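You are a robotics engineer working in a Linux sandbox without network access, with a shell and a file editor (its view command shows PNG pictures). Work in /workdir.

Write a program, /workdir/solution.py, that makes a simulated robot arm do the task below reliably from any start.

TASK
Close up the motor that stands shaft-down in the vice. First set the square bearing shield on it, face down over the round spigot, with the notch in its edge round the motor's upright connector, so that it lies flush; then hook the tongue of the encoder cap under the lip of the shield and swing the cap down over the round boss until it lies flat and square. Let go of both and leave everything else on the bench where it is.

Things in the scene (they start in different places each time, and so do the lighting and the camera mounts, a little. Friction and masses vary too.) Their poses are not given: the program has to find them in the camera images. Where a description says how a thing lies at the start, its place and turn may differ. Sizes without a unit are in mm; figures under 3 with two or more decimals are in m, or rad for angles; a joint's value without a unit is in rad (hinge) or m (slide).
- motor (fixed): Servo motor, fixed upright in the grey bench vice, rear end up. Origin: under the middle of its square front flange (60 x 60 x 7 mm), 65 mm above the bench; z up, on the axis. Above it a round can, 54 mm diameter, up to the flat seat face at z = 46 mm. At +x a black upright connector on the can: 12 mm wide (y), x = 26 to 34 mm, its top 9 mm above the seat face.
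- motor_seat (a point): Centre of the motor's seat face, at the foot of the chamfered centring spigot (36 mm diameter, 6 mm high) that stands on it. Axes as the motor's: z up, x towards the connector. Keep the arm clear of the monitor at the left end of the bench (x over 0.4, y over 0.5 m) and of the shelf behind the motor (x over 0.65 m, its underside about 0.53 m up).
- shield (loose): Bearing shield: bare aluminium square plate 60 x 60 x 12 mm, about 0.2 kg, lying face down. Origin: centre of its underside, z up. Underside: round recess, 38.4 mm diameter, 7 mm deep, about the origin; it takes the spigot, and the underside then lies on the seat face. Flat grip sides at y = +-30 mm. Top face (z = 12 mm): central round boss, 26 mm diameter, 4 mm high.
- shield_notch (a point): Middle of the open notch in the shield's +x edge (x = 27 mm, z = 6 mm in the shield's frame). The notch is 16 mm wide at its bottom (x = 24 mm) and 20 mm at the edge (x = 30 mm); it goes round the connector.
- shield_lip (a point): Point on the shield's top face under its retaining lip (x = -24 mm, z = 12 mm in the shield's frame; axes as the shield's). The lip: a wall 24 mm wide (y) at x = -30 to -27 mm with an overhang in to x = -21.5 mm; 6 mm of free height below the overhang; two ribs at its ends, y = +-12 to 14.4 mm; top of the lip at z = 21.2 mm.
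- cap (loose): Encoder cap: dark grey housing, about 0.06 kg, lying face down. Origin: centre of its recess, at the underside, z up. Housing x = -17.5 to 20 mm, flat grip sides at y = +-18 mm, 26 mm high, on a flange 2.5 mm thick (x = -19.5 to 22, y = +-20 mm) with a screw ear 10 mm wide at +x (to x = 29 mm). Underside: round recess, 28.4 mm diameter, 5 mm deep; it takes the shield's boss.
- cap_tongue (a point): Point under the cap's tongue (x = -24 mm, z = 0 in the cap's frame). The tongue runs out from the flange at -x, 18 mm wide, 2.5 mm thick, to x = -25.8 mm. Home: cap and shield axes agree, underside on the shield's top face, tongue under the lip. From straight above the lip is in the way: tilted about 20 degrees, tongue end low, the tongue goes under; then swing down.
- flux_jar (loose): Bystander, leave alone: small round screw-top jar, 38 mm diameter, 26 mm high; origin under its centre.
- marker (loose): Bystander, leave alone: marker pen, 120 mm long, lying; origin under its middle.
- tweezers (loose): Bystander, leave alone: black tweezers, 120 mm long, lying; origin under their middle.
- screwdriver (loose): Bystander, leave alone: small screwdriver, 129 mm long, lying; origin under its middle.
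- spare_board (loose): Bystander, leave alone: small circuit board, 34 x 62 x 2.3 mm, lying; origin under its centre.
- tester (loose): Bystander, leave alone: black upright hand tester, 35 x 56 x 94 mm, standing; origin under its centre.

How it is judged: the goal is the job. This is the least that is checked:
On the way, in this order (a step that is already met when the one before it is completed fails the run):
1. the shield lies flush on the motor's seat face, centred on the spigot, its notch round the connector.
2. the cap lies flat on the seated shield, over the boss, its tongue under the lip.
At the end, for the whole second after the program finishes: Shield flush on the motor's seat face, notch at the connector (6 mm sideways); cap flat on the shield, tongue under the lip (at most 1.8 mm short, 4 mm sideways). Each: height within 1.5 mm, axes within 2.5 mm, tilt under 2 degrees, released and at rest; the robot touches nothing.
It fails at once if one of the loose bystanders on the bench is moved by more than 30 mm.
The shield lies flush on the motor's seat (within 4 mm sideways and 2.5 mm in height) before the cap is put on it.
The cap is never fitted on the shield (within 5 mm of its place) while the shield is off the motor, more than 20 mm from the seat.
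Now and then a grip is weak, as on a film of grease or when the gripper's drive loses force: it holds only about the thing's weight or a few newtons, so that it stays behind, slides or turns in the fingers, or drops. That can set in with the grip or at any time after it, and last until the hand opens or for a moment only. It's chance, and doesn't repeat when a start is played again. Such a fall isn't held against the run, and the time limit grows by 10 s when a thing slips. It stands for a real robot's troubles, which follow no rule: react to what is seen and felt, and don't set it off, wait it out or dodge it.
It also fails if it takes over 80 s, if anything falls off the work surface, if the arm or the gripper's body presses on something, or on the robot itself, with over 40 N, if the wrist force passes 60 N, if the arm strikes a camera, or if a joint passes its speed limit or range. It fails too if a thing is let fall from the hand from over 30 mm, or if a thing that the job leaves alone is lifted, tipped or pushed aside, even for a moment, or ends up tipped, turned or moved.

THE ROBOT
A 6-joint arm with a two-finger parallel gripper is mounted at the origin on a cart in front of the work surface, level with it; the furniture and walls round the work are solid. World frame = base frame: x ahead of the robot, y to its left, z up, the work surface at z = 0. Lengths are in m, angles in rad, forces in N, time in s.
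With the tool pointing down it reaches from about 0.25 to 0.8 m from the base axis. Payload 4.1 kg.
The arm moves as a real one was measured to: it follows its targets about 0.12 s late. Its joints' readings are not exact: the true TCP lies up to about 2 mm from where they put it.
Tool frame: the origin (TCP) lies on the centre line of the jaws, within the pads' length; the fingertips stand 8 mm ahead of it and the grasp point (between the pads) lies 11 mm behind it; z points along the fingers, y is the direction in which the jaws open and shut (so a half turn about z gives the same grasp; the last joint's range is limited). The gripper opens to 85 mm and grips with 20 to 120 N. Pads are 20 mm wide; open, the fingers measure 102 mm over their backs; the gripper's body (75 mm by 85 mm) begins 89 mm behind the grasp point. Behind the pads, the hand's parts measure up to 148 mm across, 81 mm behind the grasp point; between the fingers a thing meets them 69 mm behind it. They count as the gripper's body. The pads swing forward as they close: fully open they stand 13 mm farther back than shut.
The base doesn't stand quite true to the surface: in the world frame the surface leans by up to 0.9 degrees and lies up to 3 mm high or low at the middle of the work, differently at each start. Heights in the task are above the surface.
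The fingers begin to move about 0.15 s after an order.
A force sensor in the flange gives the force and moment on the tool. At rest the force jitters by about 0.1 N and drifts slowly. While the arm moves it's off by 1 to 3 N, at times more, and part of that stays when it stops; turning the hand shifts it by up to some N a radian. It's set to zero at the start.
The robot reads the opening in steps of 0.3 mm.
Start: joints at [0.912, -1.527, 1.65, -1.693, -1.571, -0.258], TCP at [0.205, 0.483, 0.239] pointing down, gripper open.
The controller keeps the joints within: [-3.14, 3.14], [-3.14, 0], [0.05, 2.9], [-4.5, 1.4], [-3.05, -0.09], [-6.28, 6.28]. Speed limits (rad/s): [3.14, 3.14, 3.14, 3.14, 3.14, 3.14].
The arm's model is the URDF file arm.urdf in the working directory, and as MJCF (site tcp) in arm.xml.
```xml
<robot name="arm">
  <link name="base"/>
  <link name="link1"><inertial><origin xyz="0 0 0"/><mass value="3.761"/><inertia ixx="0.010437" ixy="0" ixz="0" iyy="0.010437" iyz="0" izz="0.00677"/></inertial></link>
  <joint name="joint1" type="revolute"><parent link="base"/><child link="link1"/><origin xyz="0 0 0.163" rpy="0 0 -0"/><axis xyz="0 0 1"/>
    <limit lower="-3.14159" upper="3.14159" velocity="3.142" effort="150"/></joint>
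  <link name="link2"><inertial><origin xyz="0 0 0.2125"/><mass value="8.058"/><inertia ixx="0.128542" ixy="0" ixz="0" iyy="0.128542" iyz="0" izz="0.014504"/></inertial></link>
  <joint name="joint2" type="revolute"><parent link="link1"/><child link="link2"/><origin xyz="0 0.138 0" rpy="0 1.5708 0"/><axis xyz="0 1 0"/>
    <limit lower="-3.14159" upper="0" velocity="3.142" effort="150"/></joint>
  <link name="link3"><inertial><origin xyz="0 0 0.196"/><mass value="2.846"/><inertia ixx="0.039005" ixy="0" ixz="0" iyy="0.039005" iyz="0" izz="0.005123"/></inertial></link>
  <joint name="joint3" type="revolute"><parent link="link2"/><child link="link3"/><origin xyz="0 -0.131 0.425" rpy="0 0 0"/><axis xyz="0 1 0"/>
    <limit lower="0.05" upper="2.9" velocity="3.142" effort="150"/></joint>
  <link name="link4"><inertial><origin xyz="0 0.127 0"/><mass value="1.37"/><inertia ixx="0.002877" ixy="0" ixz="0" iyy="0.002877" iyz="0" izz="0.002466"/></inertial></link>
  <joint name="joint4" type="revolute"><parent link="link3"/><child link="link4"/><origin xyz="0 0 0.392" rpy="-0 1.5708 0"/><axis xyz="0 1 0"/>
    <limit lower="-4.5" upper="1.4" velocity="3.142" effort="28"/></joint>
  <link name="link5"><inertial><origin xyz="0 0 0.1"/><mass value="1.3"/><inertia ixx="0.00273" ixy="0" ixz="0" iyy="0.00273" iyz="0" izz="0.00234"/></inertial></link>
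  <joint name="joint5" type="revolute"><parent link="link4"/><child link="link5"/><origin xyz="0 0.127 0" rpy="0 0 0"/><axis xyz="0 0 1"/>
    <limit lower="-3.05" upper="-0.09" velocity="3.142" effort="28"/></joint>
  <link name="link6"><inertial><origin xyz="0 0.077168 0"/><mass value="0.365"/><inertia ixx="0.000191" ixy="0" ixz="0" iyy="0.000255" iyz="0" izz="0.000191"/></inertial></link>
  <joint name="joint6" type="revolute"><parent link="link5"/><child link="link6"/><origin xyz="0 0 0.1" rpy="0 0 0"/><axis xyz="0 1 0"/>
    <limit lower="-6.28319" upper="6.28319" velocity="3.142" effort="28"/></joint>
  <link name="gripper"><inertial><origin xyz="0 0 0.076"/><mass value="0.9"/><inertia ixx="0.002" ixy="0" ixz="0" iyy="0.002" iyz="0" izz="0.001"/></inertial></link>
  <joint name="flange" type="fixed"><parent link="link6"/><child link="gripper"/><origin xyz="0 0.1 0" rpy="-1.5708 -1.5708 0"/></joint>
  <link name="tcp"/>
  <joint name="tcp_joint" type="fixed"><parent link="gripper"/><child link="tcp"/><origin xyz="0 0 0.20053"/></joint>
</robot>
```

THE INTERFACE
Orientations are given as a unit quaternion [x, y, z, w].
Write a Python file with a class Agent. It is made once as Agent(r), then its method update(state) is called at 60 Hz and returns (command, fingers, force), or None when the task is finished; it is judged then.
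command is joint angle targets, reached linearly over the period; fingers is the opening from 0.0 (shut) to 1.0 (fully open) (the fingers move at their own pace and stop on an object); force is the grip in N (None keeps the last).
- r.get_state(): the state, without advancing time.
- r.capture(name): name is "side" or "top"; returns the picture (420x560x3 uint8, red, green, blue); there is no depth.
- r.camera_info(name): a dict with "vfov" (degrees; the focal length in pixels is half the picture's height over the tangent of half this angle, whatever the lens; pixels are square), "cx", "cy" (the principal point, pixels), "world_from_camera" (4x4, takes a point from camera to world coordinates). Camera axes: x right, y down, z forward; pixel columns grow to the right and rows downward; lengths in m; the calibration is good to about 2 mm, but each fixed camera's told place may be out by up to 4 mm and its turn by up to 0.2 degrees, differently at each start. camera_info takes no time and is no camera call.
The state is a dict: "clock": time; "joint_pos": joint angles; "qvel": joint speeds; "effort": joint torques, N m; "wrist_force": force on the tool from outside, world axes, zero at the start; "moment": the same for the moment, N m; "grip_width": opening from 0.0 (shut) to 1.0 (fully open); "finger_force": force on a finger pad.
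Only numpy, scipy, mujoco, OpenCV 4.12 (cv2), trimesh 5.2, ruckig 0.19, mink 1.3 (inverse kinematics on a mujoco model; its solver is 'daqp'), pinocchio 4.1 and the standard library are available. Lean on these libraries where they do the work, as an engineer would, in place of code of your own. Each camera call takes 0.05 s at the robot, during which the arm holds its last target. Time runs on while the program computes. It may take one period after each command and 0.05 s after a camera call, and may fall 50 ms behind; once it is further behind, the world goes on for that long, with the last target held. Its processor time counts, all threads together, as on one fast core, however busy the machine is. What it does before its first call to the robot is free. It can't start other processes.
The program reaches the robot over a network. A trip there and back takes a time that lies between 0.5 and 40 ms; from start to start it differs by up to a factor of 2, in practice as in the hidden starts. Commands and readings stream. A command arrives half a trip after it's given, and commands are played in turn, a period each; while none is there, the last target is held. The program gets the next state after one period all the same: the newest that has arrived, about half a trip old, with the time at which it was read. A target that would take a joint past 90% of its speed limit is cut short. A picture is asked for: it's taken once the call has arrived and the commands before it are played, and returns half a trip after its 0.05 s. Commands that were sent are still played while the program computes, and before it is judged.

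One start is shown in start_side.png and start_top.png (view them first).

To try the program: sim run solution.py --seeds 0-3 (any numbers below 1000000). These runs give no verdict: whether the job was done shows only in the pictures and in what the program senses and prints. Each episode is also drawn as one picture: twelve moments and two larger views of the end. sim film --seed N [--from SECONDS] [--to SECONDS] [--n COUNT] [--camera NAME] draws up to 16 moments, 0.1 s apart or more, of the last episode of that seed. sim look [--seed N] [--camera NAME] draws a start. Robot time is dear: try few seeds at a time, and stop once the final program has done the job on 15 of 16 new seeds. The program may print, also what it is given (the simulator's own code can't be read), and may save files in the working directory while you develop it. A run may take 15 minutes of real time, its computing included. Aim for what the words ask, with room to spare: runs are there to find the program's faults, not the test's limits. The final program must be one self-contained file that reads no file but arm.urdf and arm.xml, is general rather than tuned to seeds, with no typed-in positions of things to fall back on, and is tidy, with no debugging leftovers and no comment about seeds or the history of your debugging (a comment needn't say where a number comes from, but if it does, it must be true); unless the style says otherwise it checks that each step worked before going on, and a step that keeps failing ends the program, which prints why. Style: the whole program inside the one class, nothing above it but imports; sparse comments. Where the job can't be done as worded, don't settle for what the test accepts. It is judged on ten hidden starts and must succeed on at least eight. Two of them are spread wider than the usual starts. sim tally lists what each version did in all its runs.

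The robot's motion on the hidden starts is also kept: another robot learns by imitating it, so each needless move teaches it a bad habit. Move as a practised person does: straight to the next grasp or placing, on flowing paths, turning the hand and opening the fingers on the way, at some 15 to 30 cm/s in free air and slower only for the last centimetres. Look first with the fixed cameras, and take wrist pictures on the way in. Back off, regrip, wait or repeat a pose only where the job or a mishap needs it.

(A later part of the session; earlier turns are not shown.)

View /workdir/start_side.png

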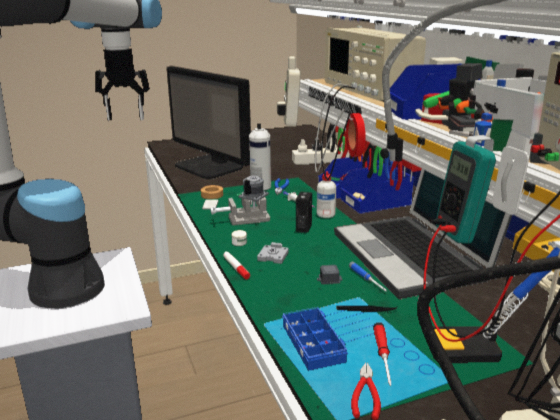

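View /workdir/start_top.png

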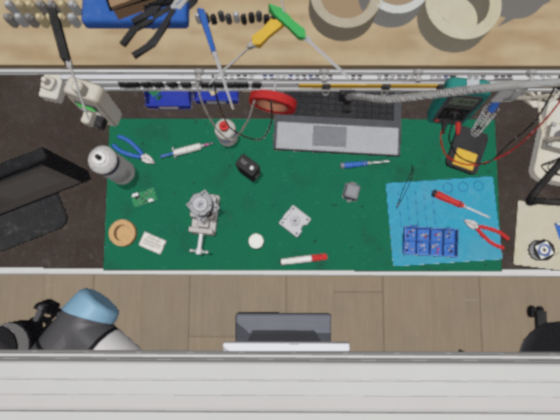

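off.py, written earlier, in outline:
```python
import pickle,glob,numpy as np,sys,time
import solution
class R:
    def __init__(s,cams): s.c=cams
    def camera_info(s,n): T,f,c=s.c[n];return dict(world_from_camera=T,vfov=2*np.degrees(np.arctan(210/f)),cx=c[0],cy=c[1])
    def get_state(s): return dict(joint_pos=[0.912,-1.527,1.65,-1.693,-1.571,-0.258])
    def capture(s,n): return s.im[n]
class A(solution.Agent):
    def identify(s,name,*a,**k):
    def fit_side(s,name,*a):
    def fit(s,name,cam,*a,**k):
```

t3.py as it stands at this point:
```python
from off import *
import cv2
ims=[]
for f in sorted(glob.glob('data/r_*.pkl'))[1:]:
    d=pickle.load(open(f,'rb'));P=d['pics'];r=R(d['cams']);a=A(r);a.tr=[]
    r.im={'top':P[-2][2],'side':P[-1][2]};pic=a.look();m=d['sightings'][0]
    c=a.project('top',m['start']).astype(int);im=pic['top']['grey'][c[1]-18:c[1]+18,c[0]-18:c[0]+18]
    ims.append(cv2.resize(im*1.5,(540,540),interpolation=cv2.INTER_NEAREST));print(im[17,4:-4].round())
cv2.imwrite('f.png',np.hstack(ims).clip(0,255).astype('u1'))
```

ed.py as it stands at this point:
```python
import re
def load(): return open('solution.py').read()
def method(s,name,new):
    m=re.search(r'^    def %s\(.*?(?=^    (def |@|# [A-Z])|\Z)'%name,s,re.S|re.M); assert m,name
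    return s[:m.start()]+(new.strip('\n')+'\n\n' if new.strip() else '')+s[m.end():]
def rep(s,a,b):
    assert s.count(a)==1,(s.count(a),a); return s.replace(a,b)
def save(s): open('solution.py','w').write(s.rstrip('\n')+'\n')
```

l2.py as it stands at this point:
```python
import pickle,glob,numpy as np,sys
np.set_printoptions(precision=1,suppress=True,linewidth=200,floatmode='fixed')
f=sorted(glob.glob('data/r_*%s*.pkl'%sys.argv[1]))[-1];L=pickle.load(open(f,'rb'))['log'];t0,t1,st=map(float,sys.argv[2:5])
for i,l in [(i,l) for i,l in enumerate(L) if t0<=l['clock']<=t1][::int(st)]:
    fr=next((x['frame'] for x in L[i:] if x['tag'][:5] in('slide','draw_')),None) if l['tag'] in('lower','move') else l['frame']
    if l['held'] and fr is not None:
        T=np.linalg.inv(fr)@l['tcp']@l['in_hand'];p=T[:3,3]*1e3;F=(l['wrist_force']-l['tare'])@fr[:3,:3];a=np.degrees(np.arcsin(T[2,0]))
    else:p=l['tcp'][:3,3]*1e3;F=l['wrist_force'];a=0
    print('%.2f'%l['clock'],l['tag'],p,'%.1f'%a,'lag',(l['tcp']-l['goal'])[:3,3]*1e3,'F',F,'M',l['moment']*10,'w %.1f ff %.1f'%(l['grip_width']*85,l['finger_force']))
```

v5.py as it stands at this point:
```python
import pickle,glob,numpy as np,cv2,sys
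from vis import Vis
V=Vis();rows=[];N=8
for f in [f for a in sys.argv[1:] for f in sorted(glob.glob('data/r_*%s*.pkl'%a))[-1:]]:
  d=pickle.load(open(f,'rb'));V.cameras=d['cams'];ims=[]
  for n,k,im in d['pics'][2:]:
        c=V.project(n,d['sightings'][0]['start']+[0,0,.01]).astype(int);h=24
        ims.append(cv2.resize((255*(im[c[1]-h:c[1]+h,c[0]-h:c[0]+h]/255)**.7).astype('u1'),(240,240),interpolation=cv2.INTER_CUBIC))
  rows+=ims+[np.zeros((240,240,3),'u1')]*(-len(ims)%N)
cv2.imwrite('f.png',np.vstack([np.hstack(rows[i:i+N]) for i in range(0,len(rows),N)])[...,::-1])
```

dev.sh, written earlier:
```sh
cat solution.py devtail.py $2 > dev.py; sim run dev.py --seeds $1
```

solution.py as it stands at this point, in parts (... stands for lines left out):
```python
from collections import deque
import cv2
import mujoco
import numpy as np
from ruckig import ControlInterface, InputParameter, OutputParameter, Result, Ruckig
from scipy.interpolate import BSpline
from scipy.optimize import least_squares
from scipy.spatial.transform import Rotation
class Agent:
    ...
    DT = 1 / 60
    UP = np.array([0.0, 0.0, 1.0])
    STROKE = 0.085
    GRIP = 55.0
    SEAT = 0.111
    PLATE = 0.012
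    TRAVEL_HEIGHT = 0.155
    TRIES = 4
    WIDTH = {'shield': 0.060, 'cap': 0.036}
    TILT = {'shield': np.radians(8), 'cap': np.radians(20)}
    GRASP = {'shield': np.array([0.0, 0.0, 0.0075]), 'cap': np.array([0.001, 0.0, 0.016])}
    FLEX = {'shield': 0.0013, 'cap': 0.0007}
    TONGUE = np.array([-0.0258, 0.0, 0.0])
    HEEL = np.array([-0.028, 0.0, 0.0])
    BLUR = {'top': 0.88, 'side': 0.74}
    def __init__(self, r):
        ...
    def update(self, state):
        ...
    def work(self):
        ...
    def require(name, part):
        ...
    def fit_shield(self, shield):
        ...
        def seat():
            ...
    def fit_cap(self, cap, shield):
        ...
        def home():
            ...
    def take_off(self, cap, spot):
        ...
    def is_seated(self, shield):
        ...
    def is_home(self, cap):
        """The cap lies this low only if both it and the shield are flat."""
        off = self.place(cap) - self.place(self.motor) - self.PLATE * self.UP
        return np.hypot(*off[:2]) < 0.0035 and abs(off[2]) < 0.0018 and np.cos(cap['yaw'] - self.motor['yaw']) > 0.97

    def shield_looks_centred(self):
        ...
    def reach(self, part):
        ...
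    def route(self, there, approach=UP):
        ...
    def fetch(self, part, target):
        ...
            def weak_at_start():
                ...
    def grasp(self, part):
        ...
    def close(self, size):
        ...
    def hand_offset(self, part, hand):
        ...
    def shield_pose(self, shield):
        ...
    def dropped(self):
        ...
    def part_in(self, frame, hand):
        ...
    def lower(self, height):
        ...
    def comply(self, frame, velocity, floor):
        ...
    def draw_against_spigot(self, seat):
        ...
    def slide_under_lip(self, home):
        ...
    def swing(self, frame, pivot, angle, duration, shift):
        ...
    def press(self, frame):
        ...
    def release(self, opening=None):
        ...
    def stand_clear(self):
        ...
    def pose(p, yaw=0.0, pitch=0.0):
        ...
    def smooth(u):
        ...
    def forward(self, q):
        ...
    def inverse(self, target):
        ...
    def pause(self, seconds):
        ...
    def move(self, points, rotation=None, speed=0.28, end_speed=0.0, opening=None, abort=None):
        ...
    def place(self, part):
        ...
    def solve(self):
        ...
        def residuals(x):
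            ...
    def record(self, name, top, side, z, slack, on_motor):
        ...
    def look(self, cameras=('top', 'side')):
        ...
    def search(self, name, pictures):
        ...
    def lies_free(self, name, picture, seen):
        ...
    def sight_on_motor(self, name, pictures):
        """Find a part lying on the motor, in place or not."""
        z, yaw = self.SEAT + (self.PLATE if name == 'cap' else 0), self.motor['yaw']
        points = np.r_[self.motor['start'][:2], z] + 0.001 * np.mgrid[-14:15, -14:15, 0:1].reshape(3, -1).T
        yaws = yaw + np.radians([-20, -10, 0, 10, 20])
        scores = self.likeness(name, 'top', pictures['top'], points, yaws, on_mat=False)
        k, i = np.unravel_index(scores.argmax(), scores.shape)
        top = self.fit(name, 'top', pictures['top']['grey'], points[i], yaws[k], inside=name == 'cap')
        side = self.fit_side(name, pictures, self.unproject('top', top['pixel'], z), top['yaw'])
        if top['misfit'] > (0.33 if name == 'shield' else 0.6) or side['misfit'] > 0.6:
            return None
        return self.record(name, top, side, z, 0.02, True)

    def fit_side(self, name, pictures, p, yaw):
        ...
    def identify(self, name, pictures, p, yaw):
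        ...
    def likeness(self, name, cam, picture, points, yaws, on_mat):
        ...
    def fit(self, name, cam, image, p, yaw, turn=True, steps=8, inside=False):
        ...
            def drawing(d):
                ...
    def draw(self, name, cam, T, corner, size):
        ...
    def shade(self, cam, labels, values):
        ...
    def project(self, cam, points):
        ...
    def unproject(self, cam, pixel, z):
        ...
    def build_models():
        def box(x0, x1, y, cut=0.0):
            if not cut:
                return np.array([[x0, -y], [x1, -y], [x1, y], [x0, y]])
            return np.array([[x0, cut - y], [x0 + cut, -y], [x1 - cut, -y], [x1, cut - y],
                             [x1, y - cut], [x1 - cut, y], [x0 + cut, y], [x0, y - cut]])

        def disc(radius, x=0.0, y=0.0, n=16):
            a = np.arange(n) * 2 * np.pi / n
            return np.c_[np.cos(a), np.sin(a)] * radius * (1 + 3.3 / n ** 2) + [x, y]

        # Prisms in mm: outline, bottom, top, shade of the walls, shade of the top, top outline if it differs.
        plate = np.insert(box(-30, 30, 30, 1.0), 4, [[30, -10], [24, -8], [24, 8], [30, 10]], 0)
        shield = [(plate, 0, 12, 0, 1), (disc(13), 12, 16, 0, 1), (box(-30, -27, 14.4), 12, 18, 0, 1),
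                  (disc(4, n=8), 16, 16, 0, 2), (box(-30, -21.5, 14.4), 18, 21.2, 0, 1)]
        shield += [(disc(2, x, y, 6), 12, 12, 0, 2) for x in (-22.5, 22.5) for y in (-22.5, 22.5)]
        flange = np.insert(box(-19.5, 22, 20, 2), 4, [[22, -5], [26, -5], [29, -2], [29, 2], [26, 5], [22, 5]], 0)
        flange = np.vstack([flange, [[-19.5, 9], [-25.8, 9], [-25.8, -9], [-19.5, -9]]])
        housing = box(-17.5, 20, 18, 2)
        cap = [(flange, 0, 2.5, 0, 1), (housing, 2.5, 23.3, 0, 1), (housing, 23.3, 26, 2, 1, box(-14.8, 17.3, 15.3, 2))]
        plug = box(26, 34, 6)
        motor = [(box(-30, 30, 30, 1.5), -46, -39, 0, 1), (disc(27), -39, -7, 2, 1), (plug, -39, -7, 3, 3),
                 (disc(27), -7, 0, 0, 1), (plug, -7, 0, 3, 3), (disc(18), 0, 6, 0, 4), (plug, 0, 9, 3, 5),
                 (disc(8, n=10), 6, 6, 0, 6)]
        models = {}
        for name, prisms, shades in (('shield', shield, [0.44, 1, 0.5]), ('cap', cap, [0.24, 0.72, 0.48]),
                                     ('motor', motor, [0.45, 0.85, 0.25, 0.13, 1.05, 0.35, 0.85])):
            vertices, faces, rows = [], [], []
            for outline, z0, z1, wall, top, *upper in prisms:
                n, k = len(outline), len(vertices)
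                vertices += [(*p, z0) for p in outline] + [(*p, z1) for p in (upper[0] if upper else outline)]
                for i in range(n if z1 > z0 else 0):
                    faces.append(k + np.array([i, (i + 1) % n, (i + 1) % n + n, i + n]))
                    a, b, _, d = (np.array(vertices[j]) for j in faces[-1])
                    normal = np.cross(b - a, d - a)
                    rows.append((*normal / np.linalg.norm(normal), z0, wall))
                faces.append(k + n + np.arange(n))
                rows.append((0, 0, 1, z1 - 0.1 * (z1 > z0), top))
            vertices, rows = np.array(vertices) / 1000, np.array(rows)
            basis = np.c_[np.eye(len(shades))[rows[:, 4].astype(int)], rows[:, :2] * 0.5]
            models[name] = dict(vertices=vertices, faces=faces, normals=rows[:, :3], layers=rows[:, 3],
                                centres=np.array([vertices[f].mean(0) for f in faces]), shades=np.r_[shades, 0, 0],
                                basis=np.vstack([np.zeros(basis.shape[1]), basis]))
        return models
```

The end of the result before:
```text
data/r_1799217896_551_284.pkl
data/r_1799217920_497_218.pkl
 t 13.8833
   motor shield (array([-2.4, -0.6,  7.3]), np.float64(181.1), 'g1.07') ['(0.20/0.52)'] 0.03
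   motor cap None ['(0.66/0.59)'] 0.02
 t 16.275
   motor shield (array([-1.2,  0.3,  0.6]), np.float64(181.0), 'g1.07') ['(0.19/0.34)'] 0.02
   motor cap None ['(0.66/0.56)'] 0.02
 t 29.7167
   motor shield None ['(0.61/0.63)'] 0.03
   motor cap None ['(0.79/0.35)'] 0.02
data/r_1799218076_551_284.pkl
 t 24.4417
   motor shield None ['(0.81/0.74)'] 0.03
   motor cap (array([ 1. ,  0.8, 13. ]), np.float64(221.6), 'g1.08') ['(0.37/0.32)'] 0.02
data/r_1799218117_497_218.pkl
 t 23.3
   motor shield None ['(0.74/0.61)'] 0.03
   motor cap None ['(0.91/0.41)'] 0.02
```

```bash
cd /workdir; cat > t3.py <<'E'
from off import *
import cv2
for f in sorted(glob.glob('data/r_*.pkl'))[1:]:
    d=pickle.load(open(f,'rb'));P=d['pics'];r=R(d['cams']);a=A(r);a.tr=[]
    r.im={'top':P[-2][2],'side':P[-1][2]};pic=a.look();m=d['sightings'][0];z=.123
    pts=np.r_[m['start'][:2], z] + 0.001 * np.mgrid[-14:15, -14:15, 0:1].reshape(3, -1).T;yaws=m['yaw']+np.radians([-20,-10,0,10,20])
    sc=a.likeness('cap','top',pic['top'],pts,yaws,False);k,i=np.unravel_index(sc.argmax(),sc.shape);print(k,(pts[i]-m['start'])*1e3,sc.max(1).round(2)*100)
    for st in(1,2,4,8):
        t=a.fit('cap','top',pic['top']['grey'],pts[i],yaws[k],inside=True,steps=st);print('  ',(a.unproject('top',t['pixel'],z)-m['start'])*1e3,np.degrees(t['yaw']-m['yaw']),t['misfit'])
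E
python t3.py
```

```text
3 [ 8.  0. 12.] [46. 47. 46. 47. 45.]
   [ 8.1  1.7 12. ] 3.1962626078478227 0.7754951405930094
   [ 8.1  2.5 12. ] 0.04644495437024705 0.7913416328623538
   [ 7.4  3.6 12. ] -5.049869395644598 0.7874615206423402
   [ 7.3  3.4 12. ] -0.8063647717723563 0.7934789176893728
2 [-2.  1. 12.] [32. 33. 37. 35. 33.]
   [-0.3  1.3 12. ] -1.3003299657829848 0.5002386470208263
   [ 0.2  1.3 12. ] -0.5468724322295334 0.36593396206230655
   [ 0.1  1.3 12. ] -1.0213055725365412 0.37178108115024616
   [ 0.1  1.3 12. ] -1.0213055725365412 0.37178108115024616
4 [13.  2. 12.] [42. 44. 42. 44. 44.]
   [13.   2.9 12. ] 20.764308830868583 0.8668363231897719
   [12.9  3.9 12. ] 21.690049316739117 0.8718586562209257
   [12.4  6.5 12. ] 21.24662554816424 0.8840755859852486
   [11.4  7.6 12. ] 9.670691951469287 0.9132155013495071
```

```bash
cd /workdir; python - <<'E'
from ed import *
s=load()
s=rep(s,"""        for name, prisms, shades in (('shield', shield, [0.44, 1, 0.5]), ('cap', cap, [0.24, 0.72, 0.48]),
""","""        for name, prisms, shades in (('shield', shield, [0.44, 1, 0.5]), ('cap', cap, [0.24, 0.72, 0.48]),
                                     ('housing', cap[1:], [0.24, 0.72, 0.55]),
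""")
s=rep(s,"        scores = self.likeness(name, 'top', pictures['top'], points, yaws, on_mat=False)\n","        shape = 'housing' if name == 'cap' else name  # the cap's flange is lost in its shadow on the shield\n        scores = self.likeness(shape, 'top', pictures['top'], points, yaws, on_mat=False)\n")
s=rep(s,"self.fit(name, 'top', pictures['top']['grey'], points[i]","self.fit(shape, 'top', pictures['top']['grey'], points[i]")
save(s)
E
sed -i "s/'cap'/'housing'/g" t3.py; python t3.py; python off.py | grep -v bench
```

```text
2 [ 1.  0. 12.] [37. 49. 61. 53. 42.]
   [ 0.9  0.7 12. ] -0.05139432134956868 0.23357747456495753
   [ 1.2  1.  12. ] 1.079776407035596 0.24903858504716858
   [ 1.4  1.3 12. ] 1.2771860712508007 0.25385881944501615
   [ 1.6  1.4 12. ] 0.8000494752700993 0.2851114706327715
2 [-2.  1. 12.] [32. 46. 55. 48. 30.]
   [ 0.8  0.5 12. ] -0.47324196210195185 0.39994756859816416
   [ 0.6  0.8 12. ] -0.19699078029786546 0.23806414852711105
   [ 0.5  0.8 12. ] 0.016623091680765333 0.24791466559595823
   [ 0.5  0.7 12. ] -1.5147612985915462 0.2510357570157226
2 [ 6.  0. 12.] [37. 46. 57. 49. 40.]
   [ 6.5  1.2 12. ] -1.708012247586816 0.295237771777603
   [ 6.8  1.8 12. ] -0.5013339579579544 0.2373739852372381
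   [ 7.4  2.  12. ] -1.9953961042590573 0.2574897524364294
   [ 8.1  2.6 12. ] -1.4803675992641698 0.5151101191282473
data/r_1799217896_551_284.pkl
data/r_1799217920_497_218.pkl
 t 13.8833
   motor shield (array([-2.4, -0.6,  7.3]), np.float64(181.1), 'g1.07') ['(0.20/0.52)'] 0.03
   motor cap None ['(0.82/0.61)'] 0.02
 t 16.275
   motor shield (array([-1.2,  0.3,  0.6]), np.float64(181.0), 'g1.07') ['(0.19/0.34)'] 0.02
   motor cap None ['(0.84/0.59)'] 0.02
 t 29.7167
   motor shield None ['(0.61/0.63)'] 0.03
   motor cap (array([ 1.7,  1.2, 12.9]), np.float64(181.9), 'g1.13') ['(0.29/0.35)'] 0.03
data/r_1799218076_551_284.pkl
 t 24.4417
   motor shield None ['(0.81/0.74)'] 0.03
   motor cap (array([ 1.3,  0.2, 13.2]), np.float64(221.1), 'g1.06') ['(0.25/0.33)'] 0.02
data/r_1799218117_497_218.pkl
 t 23.3
   motor shield None ['(0.74/0.61)'] 0.03
   motor cap (array([ 6.7,  2.2, 16.1]), np.float64(179.6), 'g1.01') ['(0.52/0.39)'] 0.03
```

```bash
cd /workdir; python - <<'E'
from ed import *
s=load()
s=rep(s,"points[i], yaws[k], inside=name == 'cap')","points[i], yaws[k], steps=3, inside=name == 'cap')")
s=rep(s,"abs(off[2]) < 0.0018","abs(off[2]) < 0.0024")
save(s)
E
sh dev.sh 0-3 extra.py
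```

```text
seed 0: ran (24.97 s, 0.46 s of it while the program computed)
  peaks (forces smoothed over 0.04 s; joint_speed as a share of its limit): {'wrist_N': 20.78, 'joint_speed': 0.34}
  printed:
    seen motor [521.8 278.  111.4] yaw 214.9 mis 0.35 0.33
    seen shield [464.3 -35.8  -0.8] yaw 237.8 mis 0.16 0.18
    seen cap [ 480.  -171.3   -1. ] yaw 235.3 mis 0.10 0.22
    grasp shield True felt 0.0 shift [ 0.  0. -0.] t 4.3
     slide True [-3.   0.   4.7] -> [2.8 0.5 3.6] t 9.2
     press True [1.6 0.4 0.6] -> [1.5 0.4 0.6] t 10.0
    grasp cap True felt 0.5 shift [ 0.3 -0.  -0.1] t 13.8
     slide True [ 6.4  0.  10. ] -> [-3.3  0.1  8.5] t 19.4
     press True [-1.4  0.1  0.4] -> [-1.4  0.1  0.3] t 20.6
    The shield is seated and the cap is home.
    seen cap [520.8 277.1 126.8] yaw 214.6 mis 0.20 0.38 off [-0.7  0.6 13.4]
seed 1: ran (26.14 s, 0.49 s of it while the program computed)
  peaks (forces smoothed over 0.04 s; joint_speed as a share of its limit): {'wrist_N': 19.34, 'joint_speed': 0.27}
  printed:
    seen motor [554.4 283.  110.2] yaw 222.7 mis 0.34 0.37
    seen shield [473.2 -78.8  -0.7] yaw 181.6 mis 0.14 0.20
    seen cap [ 564.4 -200.6   -1.2] yaw 172.3 mis 0.17 0.21
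    grasp shield True felt 2.7 shift [-0.4 -2.6  0.4] t 4.5
     slide True [-2.9 -0.   2.8] -> [2.  0.3 0.7] t 9.6
     press True [ 0.7  0.3 -0.3] -> [0.7 0.4 0.1] t 10.8
    grasp cap True felt 0.8 shift [-0.5 -0.5  0. ] t 14.6
     slide True [ 6.4  0.  11.1] -> [-3.5  0.1  8.8] t 20.3
     press True [-2.1  0.2  0.4] -> [-2.2  0.2  0.3] t 21.6
    The shield is seated and the cap is home.
    seen cap [555.5 279.2 123.1] yaw 222.6 mis 0.26 0.31 off [ 1.1  0.3 13. ]
seed 2: ran (24.12 s, 0.49 s of it while the program computed)
  peaks (forces smoothed over 0.04 s; joint_speed as a share of its limit): {'wrist_N': 17.34, 'joint_speed': 0.65}
  printed:
    seen motor [495.2 219.7 111.7] yaw 181.1 mis 0.43 0.39
    seen shield [ 528.2 -152.8   -1.1] yaw 195.7 mis 0.13 0.20
    seen cap [563.5 -23.8   0.2] yaw 242.4 mis 0.22 0.24
    grasp shield True felt 1.5 shift [-0.  -1.5  0.2] t 4.8
     slide True [-2.9  0.1  4.6] -> [1.5 0.4 4. ] t 9.6
     press True [0.4 0.3 1.2] -> [0.2 0.3 1.3] t 10.6
    grasp cap True felt -0.9 shift [-1.  -0.1  0. ] t 13.7
     slide True [ 6.4 -0.   9.9] -> [-3.5 -0.   7.8] t 18.7
     press True [-2.2 -0.1 -0.2] -> [-2.2 -0.1 -0.2] t 19.9
    The shield is seated and the cap is home.
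    seen cap [495.2 217.1 126. ] yaw 180.2 mis 0.26 0.34 off [ 0.7  1.  12.7]
seed 3: ran (24.24 s, 0.48 s of it while the program computed)
  peaks (forces smoothed over 0.04 s; joint_speed as a share of its limit): {'wrist_N': 17.57, 'joint_speed': 0.45}
  printed:
    seen motor [433.5 235.3 110. ] yaw 201.9 mis 0.34 0.41
    seen shield [ 528.7 -161.5   -0.2] yaw 203.0 mis 0.13 0.19
    seen cap [473.3 -21.   -0.7] yaw 193.7 mis 0.09 0.19
    grasp shield True felt -2.0 shift [-0.2  1.9 -0.3] t 4.8
     slide True [-2.9 -0.   4.5] -> [2.  0.  3.9] t 9.9
     press True [ 0.9 -0.   0.9] -> [ 0.7 -0.   1. ] t 10.9
    grasp cap True felt -0.5 shift [ 0.4  0.4 -0.1] t 13.9
     slide True [ 6.4  0.  10.6] -> [-3.5  0.   8.8] t 18.9
     press True [-1.6  0.1  0.4] -> [-1.8  0.1  0.3] t 20.2
    The shield is seated and the cap is home.
    seen cap [433.9 238.  123.1] yaw 202.0 mis 0.25 0.48 off [-0.1 -0.4 13.1]
seed 0 drawn, picture: /workdir/pics/film_25_0.png
seed 1 drawn, picture: /workdir/pics/film_25_1.png
seed 2 drawn, picture: /workdir/pics/film_25_2.png
seed 3 drawn, picture: /workdir/pics/film_25_3.png
4 run
```

```bash
cd /workdir; python l2.py _551_ 7.4 11.3 6; python l2.py _497_ 16.6 20.6 6; python v5.py _523_ _551_ _497_ _433_
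```

View /workdir/f.png

```text
7.40 lower [-2.9 -0.1 10.0] 8.0 lag [-0.1 -0.0  1.9] F [-0.1  0.2  0.3] M [ 1.4 -1.6  0.1] w 56.1 ff 50.5
7.50 lower [-2.9 -0.1  8.6] 8.0 lag [-0.1 -0.0  1.4] F [-0.3 -0.3  0.2] M [ 1.4 -1.3 -0.0] w 56.1 ff 50.5
7.60 lower [-2.9 -0.1  7.6] 8.0 lag [-0.1 -0.0  1.1] F [-0.2 -0.1 -0.3] M [ 1.4 -1.3 -0.0] w 56.1 ff 50.5
7.70 lower [-2.9 -0.1  6.8] 8.0 lag [-0.1 -0.0  0.9] F [-0.2  0.5  0.1] M [ 1.3 -1.4  0.1] w 56.1 ff 50.5
7.80 lower [-2.9 -0.1  6.1] 8.0 lag [-0.1 -0.0  0.9] F [ 0.0 -0.1  0.8] M [ 1.4 -1.5  0.2] w 56.1 ff 50.5
7.90 lower [-2.9 -0.1  5.3] 8.0 lag [-0.1 -0.0  0.9] F [-0.1 -0.1 -0.3] M [ 1.3 -1.5 -0.1] w 56.1 ff 50.5
8.00 lower [-2.9 -0.1  4.6] 8.0 lag [-0.1 -0.0  0.9] F [-0.1  0.1  0.2] M [ 1.4 -1.5 -0.1] w 56.1 ff 50.5
8.10 lower [-2.9 -0.1  4.0] 8.0 lag [-0.1 -0.0  0.9] F [ 0.1 -0.2  0.2] M [ 1.2 -1.4 -0.1] w 56.1 ff 50.5
8.20 lower [-2.9 -0.1  3.3] 8.0 lag [-0.1 -0.0  0.9] F [-0.5 -0.1 -0.3] M [ 1.4 -1.3 -0.0] w 56.1 ff 50.5
8.30 draw_against_spigot [-2.9 -0.0  2.6] 8.0 lag [0.2 0.2 0.8] F [0.5 0.0 2.5] M [-0.3 -0.8  0.2] w 56.1 ff 50.7
8.40 draw_against_spigot [-2.9  0.2  2.3] 8.0 lag [0.8 0.5 0.7] F [0.0 0.7 4.8] M [-1.3 -1.9  0.3] w 56.1 ff 51.0
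8.50 draw_against_spigot [-2.5  0.3  2.0] 8.0 lag [1.0 0.6 0.6] F [-0.4  1.3  3.9] M [-1.8 -4.0  0.5] w 56.1 ff 51.1
8.60 draw_against_spigot [-1.7  0.2  1.7] 8.0 lag [0.9 0.6 0.5] F [0.2 0.7 2.1] M [-2.5 -3.4  0.4] w 56.1 ff 51.1
8.70 draw_against_spigot [-1.1  0.2  1.4] 8.0 lag [0.8 0.5 0.5] F [0.2 0.6 2.2] M [-1.0 -2.8  0.3] w 56.1 ff 51.2
8.80 draw_against_spigot [-0.4  0.1  1.0] 8.0 lag [0.7 0.5 0.5] F [0.0 0.0 0.7] M [ 0.5 -1.9  0.1] w 56.1 ff 51.0
8.90 draw_against_spigot [-0.1  0.1  0.9] 8.0 lag [0.8 0.6 0.6] F [-0.9 -0.3  4.1] M [ 3.3 -3.4 -0.2] w 55.5 ff 62.3
9.00 draw_against_spigot [0.3 0.1 0.8] 7.9 lag [0.8 0.6 0.7] F [-1.2 -0.2  5.5] M [ 4.1 -3.7 -0.0] w 55.5 ff 62.4
9.10 draw_against_spigot [0.7 0.1 0.7] 7.9 lag [0.9 0.7 0.7] F [-1.4 -0.3  6.3] M [ 4.6 -4.1 -0.1] w 55.5 ff 62.5
9.20 draw_against_spigot [1.0 0.2 0.7] 7.9 lag [1.0 0.7 0.7] F [-1.8 -0.2  7.2] M [ 5.0 -4.7  0.0] w 55.5 ff 62.6
9.30 draw_against_spigot [1.4 0.2 0.7] 7.9 lag [0.9 0.7 0.7] F [-2.0 -0.2  7.6] M [ 5.1 -4.7  0.1] w 55.5 ff 62.6
9.40 draw_against_spigot [1.8 0.2 0.7] 7.9 lag [1.0 0.7 0.7] F [-2.6  0.1  6.8] M [ 6.2 -7.5  0.1] w 55.5 ff 62.6
9.50 draw_against_spigot [1.9 0.3 0.7] 7.9 lag [1.1 0.7 0.7] F [-5.4  0.7  5.6] M [ 10.3 -14.8   0.4] w 55.5 ff 62.6
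9.60 swing [2.1 0.3 0.7] 7.8 lag [0.9 0.5 0.8] F [-7.8  1.2  4.7] M [ 14.4 -20.8   0.7] w 55.5 ff 62.5
9.70 swing [2.0 0.3 0.7] 7.7 lag [0.5 0.2 1.2] F [-7.2  0.8  5.3] M [ 13.4 -18.6   0.7] w 55.5 ff 62.5
9.80 swing [1.9 0.3 0.4] 7.2 lag [ 0.3 -0.0  1.5] F [-1.9  0.5  7.5] M [ 4.6 -7.5  0.3] w 55.5 ff 62.6
9.90 swing [ 1.7  0.3 -0.2] 6.1 lag [ 0.3 -0.1  1.5] F [1.6 0.2 8.3] M [-1.5  1.4  0.2] w 55.5 ff 62.7
10.00 swing [ 1.4  0.3 -0.7] 4.6 lag [ 0.3 -0.1  1.5] F [ 1.9  0.1 10.5] M [-2.3  5.1  0.5] w 55.5 ff 62.9
10.10 swing [ 0.9  0.4 -0.9] 2.9 lag [0.5 0.1 1.2] F [ 3.1 -0.3 16.4] M [-3.1 11.5  0.5] w 55.5 ff 63.4
10.20 swing [ 0.7  0.4 -0.9] 1.8 lag [0.6 0.2 0.7] F [ 2.9 -0.4 17.0] M [-3.3 11.1  0.6] w 55.5 ff 63.4
10.30 swing [ 0.7  0.4 -0.6] 1.3 lag [0.6 0.2 0.6] F [ 1.3  0.2 12.4] M [-2.0  5.4  0.1] w 55.5 ff 63.1
10.40 swing [ 0.7  0.4 -0.4] 1.0 lag [0.5 0.1 0.7] F [ 0.1  0.3 10.2] M [-1.3  1.7  0.0] w 55.5 ff 62.9
10.50 swing [ 0.7  0.3 -0.3] 0.5 lag [0.5 0.0 0.6] F [ 1.1  0.2 10.9] M [-3.0  4.2  0.1] w 55.5 ff 62.9
10.60 press [ 0.7  0.4 -0.1] 0.1 lag [0.5 0.1 0.7] F [ 0.9  0.5 10.6] M [-3.0  3.4  0.1] w 55.5 ff 62.9
10.70 press [ 0.7  0.4 -0.0] -0.1 lag [0.5 0.0 0.7] F [0.8 0.5 9.7] M [-2.8  2.4  0.1] w 55.5 ff 62.8
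10.80 release [554.8 279.1 118.3] 0.0 lag [0.4 0.0 0.6] F [-1.7 -1.5  7.4] M [-2.7  1.3  0.2] w 55.5 ff 62.8
10.90 release [554.8 279.1 118.4] 0.0 lag [0.1 0.0 0.2] F [-1.4 -1.4  6.8] M [-2.4  1.1  0.1] w 55.5 ff 62.7
11.00 release [554.8 279.1 118.5] 0.0 lag [ 0.0 -0.0  0.1] F [-1.6 -1.4 -0.3] M [-1.2  0.4  0.2] w 56.7 ff 42.6
11.10 move [554.7 279.1 118.2] 0.0 lag [-0.0  0.0 -0.1] F [-1.7 -0.7  0.1] M [-0.7  0.9  0.1] w 71.1 ff 0.0
11.20 move [554.7 279.1 118.3] 0.0 lag [ 0.0  0.0 -1.6] F [-1.6 -0.7 -0.3] M [-0.6  0.7  0.0] w 76.0 ff 0.0
11.30 move [554.6 279.1 118.9] 0.0 lag [-0.1 -0.0 -7.5] F [-2.0 -0.6 -0.8] M [-0.7  0.7 -0.0] w 76.0 ff 0.0
16.61 lower [ 6.5  0.0 11.7] 20.0 lag [-0.0 -0.0  1.0] F [ 0.3 -0.4  0.1] M [ 0.1 -1.9 -0.1] w 32.2 ff 54.8
16.71 lower [ 6.5  0.0 11.0] 20.0 lag [-0.0 -0.0  1.0] F [ 0.2  0.0 -0.2] M [ 0.0 -1.7 -0.2] w 32.2 ff 54.8
16.81 lower [ 6.5  0.0 10.3] 20.0 lag [-0.0 -0.0  1.0] F [-0.2  0.4 -0.0] M [ 0.2 -1.9 -0.3] w 32.2 ff 54.8
16.91 slide_under_lip [ 6.4 -0.0  9.7] 20.0 lag [-0.3 -0.0  0.9] F [-0.3  0.2  4.0] M [ 0.0 -1.3 -0.2] w 32.2 ff 55.0
17.01 slide_under_lip [ 6.0 -0.0  9.4] 20.0 lag [-0.8 -0.0  0.7] F [ 0.3 -0.1  6.0] M [-0.3  1.0 -0.3] w 32.2 ff 55.2
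17.11 slide_under_lip [ 5.3 -0.0  9.2] 19.9 lag [-0.9  0.0  0.6] F [-0.4 -0.5  4.6] M [ 0.4 -2.6 -0.3] w 32.2 ff 55.2
17.21 slide_under_lip [ 4.6 -0.0  9.0] 19.9 lag [-0.9 -0.0  0.6] F [-0.1 -0.4  3.8] M [ 0.2 -2.7 -0.2] w 32.2 ff 55.2
17.31 slide_under_lip [ 3.8 -0.0  8.8] 20.0 lag [-1.0  0.0  0.6] F [-0.5 -0.4  3.5] M [ 0.1 -2.6 -0.2] w 32.2 ff 55.1
17.41 slide_under_lip [ 3.0 -0.0  8.6] 20.0 lag [-1.0 -0.0  0.6] F [-0.2 -0.7  3.0] M [ 0.1 -2.4 -0.3] w 32.2 ff 55.1
17.51 slide_under_lip [ 2.3 -0.0  8.3] 20.0 lag [-1.0  0.0  0.6] F [-0.6 -0.2  2.5] M [ 0.2 -2.5 -0.3] w 32.2 ff 55.1
17.61 slide_under_lip [ 1.5 -0.0  8.0] 20.0 lag [-1.0 -0.0  0.5] F [-0.4 -0.2  2.9] M [ 0.3 -2.3 -0.3] w 32.2 ff 55.1
17.71 slide_under_lip [ 0.8 -0.0  7.8] 20.0 lag [-1.0  0.0  0.3] F [0.2 0.4 2.8] M [ 0.1  0.0 -0.3] w 32.2 ff 55.0
17.81 slide_under_lip [ 0.1 -0.0  7.7] 20.0 lag [-0.9  0.0  0.2] F [ 0.9 -0.4  4.1] M [-0.0  1.4 -0.2] w 32.2 ff 55.1
17.91 slide_under_lip [-0.6 -0.0  7.7] 20.0 lag [-0.7  0.0  0.2] F [ 1.2 -0.1  4.2] M [-0.0  1.1 -0.4] w 32.2 ff 55.1
18.01 slide_under_lip [-1.1 -0.0  7.8] 20.0 lag [-0.6  0.0  0.2] F [ 1.0 -0.2  3.6] M [ 0.1  1.0 -0.2] w 32.2 ff 55.1
18.11 slide_under_lip [-1.5 -0.0  7.8] 20.0 lag [-0.5  0.0  0.1] F [ 0.8 -0.4  3.3] M [ 0.1  0.8 -0.3] w 32.2 ff 55.1
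18.21 slide_under_lip [-1.9 -0.0  7.8] 20.0 lag [-0.5  0.0  0.1] F [ 0.6 -0.2  3.3] M [ 0.1  0.7 -0.1] w 32.2 ff 55.1
18.31 slide_under_lip [-2.3 -0.0  7.8] 20.0 lag [-0.5  0.0  0.1] F [ 0.9 -0.6  3.7] M [-0.0  2.1 -0.2] w 32.2 ff 55.1
18.41 slide_under_lip [-2.6 -0.0  7.8] 20.0 lag [-0.5  0.0  0.1] F [ 0.7 -0.7  3.5] M [ 0.0  1.5 -0.3] w 32.2 ff 55.1
18.51 slide_under_lip [-3.0 -0.0  7.8] 20.0 lag [-0.5  0.0  0.1] F [ 0.9 -0.6  2.5] M [ 0.1  1.5 -0.4] w 32.2 ff 55.1
18.61 slide_under_lip [-3.3 -0.0  7.8] 20.0 lag [-0.5  0.0  0.2] F [ 1.2 -0.4  2.7] M [-0.0  1.6 -0.3] w 32.2 ff 55.1
18.71 swing [-3.6 -0.0  7.8] 20.0 lag [-0.3  0.0  0.2] F [ 0.9 -0.6  3.0] M [ 0.1  1.6 -0.4] w 32.2 ff 55.1
18.81 swing [-3.9 -0.0  7.8] 19.9 lag [0.4 0.0 0.5] F [ 1.0 -0.3  3.5] M [-0.4  2.1 -0.2] w 32.2 ff 55.1
18.91 swing [-3.9 -0.0  7.5] 19.4 lag [1.0 0.0 0.8] F [ 1.2 -0.4  3.3] M [ 0.1  3.9 -0.3] w 32.2 ff 55.1
19.01 swing [-3.8 -0.0  6.9] 18.1 lag [1.5 0.0 1.2] F [ 1.6 -0.5  3.6] M [ 0.0  3.6 -0.4] w 32.2 ff 55.1
19.11 swing [-3.5 -0.0  6.1] 16.2 lag [1.8 0.1 1.5] F [ 0.5 -0.1  4.7] M [-0.1  2.9 -0.3] w 32.2 ff 55.1
19.21 swing [-3.2 -0.0  5.2] 13.9 lag [1.9 0.1 1.7] F [ 0.9 -0.3  5.0] M [-0.3  1.8 -0.2] w 32.2 ff 55.1
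19.31 swing [-2.9 -0.0  4.1] 11.3 lag [2.0 0.1 1.9] F [0.1 0.1 4.6] M [-0.4  1.0 -0.1] w 32.2 ff 55.1
19.41 swing [-2.6 -0.0  3.0] 8.6 lag [1.9 0.1 1.9] F [ 0.1 -0.1  3.4] M [-0.2 -0.5 -0.2] w 32.2 ff 55.1
19.51 swing [-2.4 -0.0  1.9] 6.0 lag [1.7 0.1 1.9] F [-0.7  0.2  3.8] M [-0.5 -2.0 -0.4] w 32.2 ff 55.1
19.61 swing [-2.3 -0.0  0.9] 3.7 lag [1.4 0.1 1.7] F [-0.8  0.5  4.3] M [-0.3 -2.9 -0.4] w 32.2 ff 55.1
19.71 swing [-2.1 -0.1  0.1] 1.8 lag [1.0 0.1 1.3] F [-1.0  0.5  5.1] M [ 0.1 -3.7 -0.3] w 32.2 ff 55.2
19.81 press [-2.2 -0.1 -0.2] 0.5 lag [0.7 0.1 1.0] F [-0.7  0.1  8.1] M [-0.3 -3.9 -0.6] w 32.2 ff 55.5
19.91 release [496.2 216.3 142.4] 0.0 lag [0.4 0.1 0.6] F [-1.2 -1.9  8.5] M [-0.3 -3.4 -0.6] w 32.2 ff 55.6
20.01 release [496.3 216.2 142.5] 0.0 lag [0.2 0.0 0.3] F [-1.8 -1.6  6.8] M [-0.3  0.2 -0.4] w 32.2 ff 55.5
20.11 release [496.0 216.2 142.2] 0.0 lag [-0.1 -0.0 -0.1] F [-2.0 -1.1 -0.5] M [-0.0  4.6 -0.3] w 39.5 ff 0.0
20.21 move [496.1 216.2 142.3] 0.0 lag [ 0.1 -0.0 -0.4] F [-2.0 -1.1 -0.2] M [-0.2  4.2 -0.1] w 51.8 ff 0.0
20.31 move [496.0 216.2 142.4] 0.0 lag [ 1.0  0.0 -3.8] F [-1.7 -1.2 -0.2] M [ 0.1  4.3 -0.2] w 52.1 ff 0.0
20.41 move [495.4 216.2 144.4] 0.0 lag [  2.8   0.0 -11.0] F [-1.5 -1.3 -1.0] M [ 0.1  4.3 -0.1] w 52.1 ff 0.0
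20.51 move [493.6 216.1 150.8] 0.0 lag [  4.7   0.0 -18.0] F [-2.7 -1.0 -1.5] M [ 0.1  4.2 -0.2] w 52.1 ff 0.0
```

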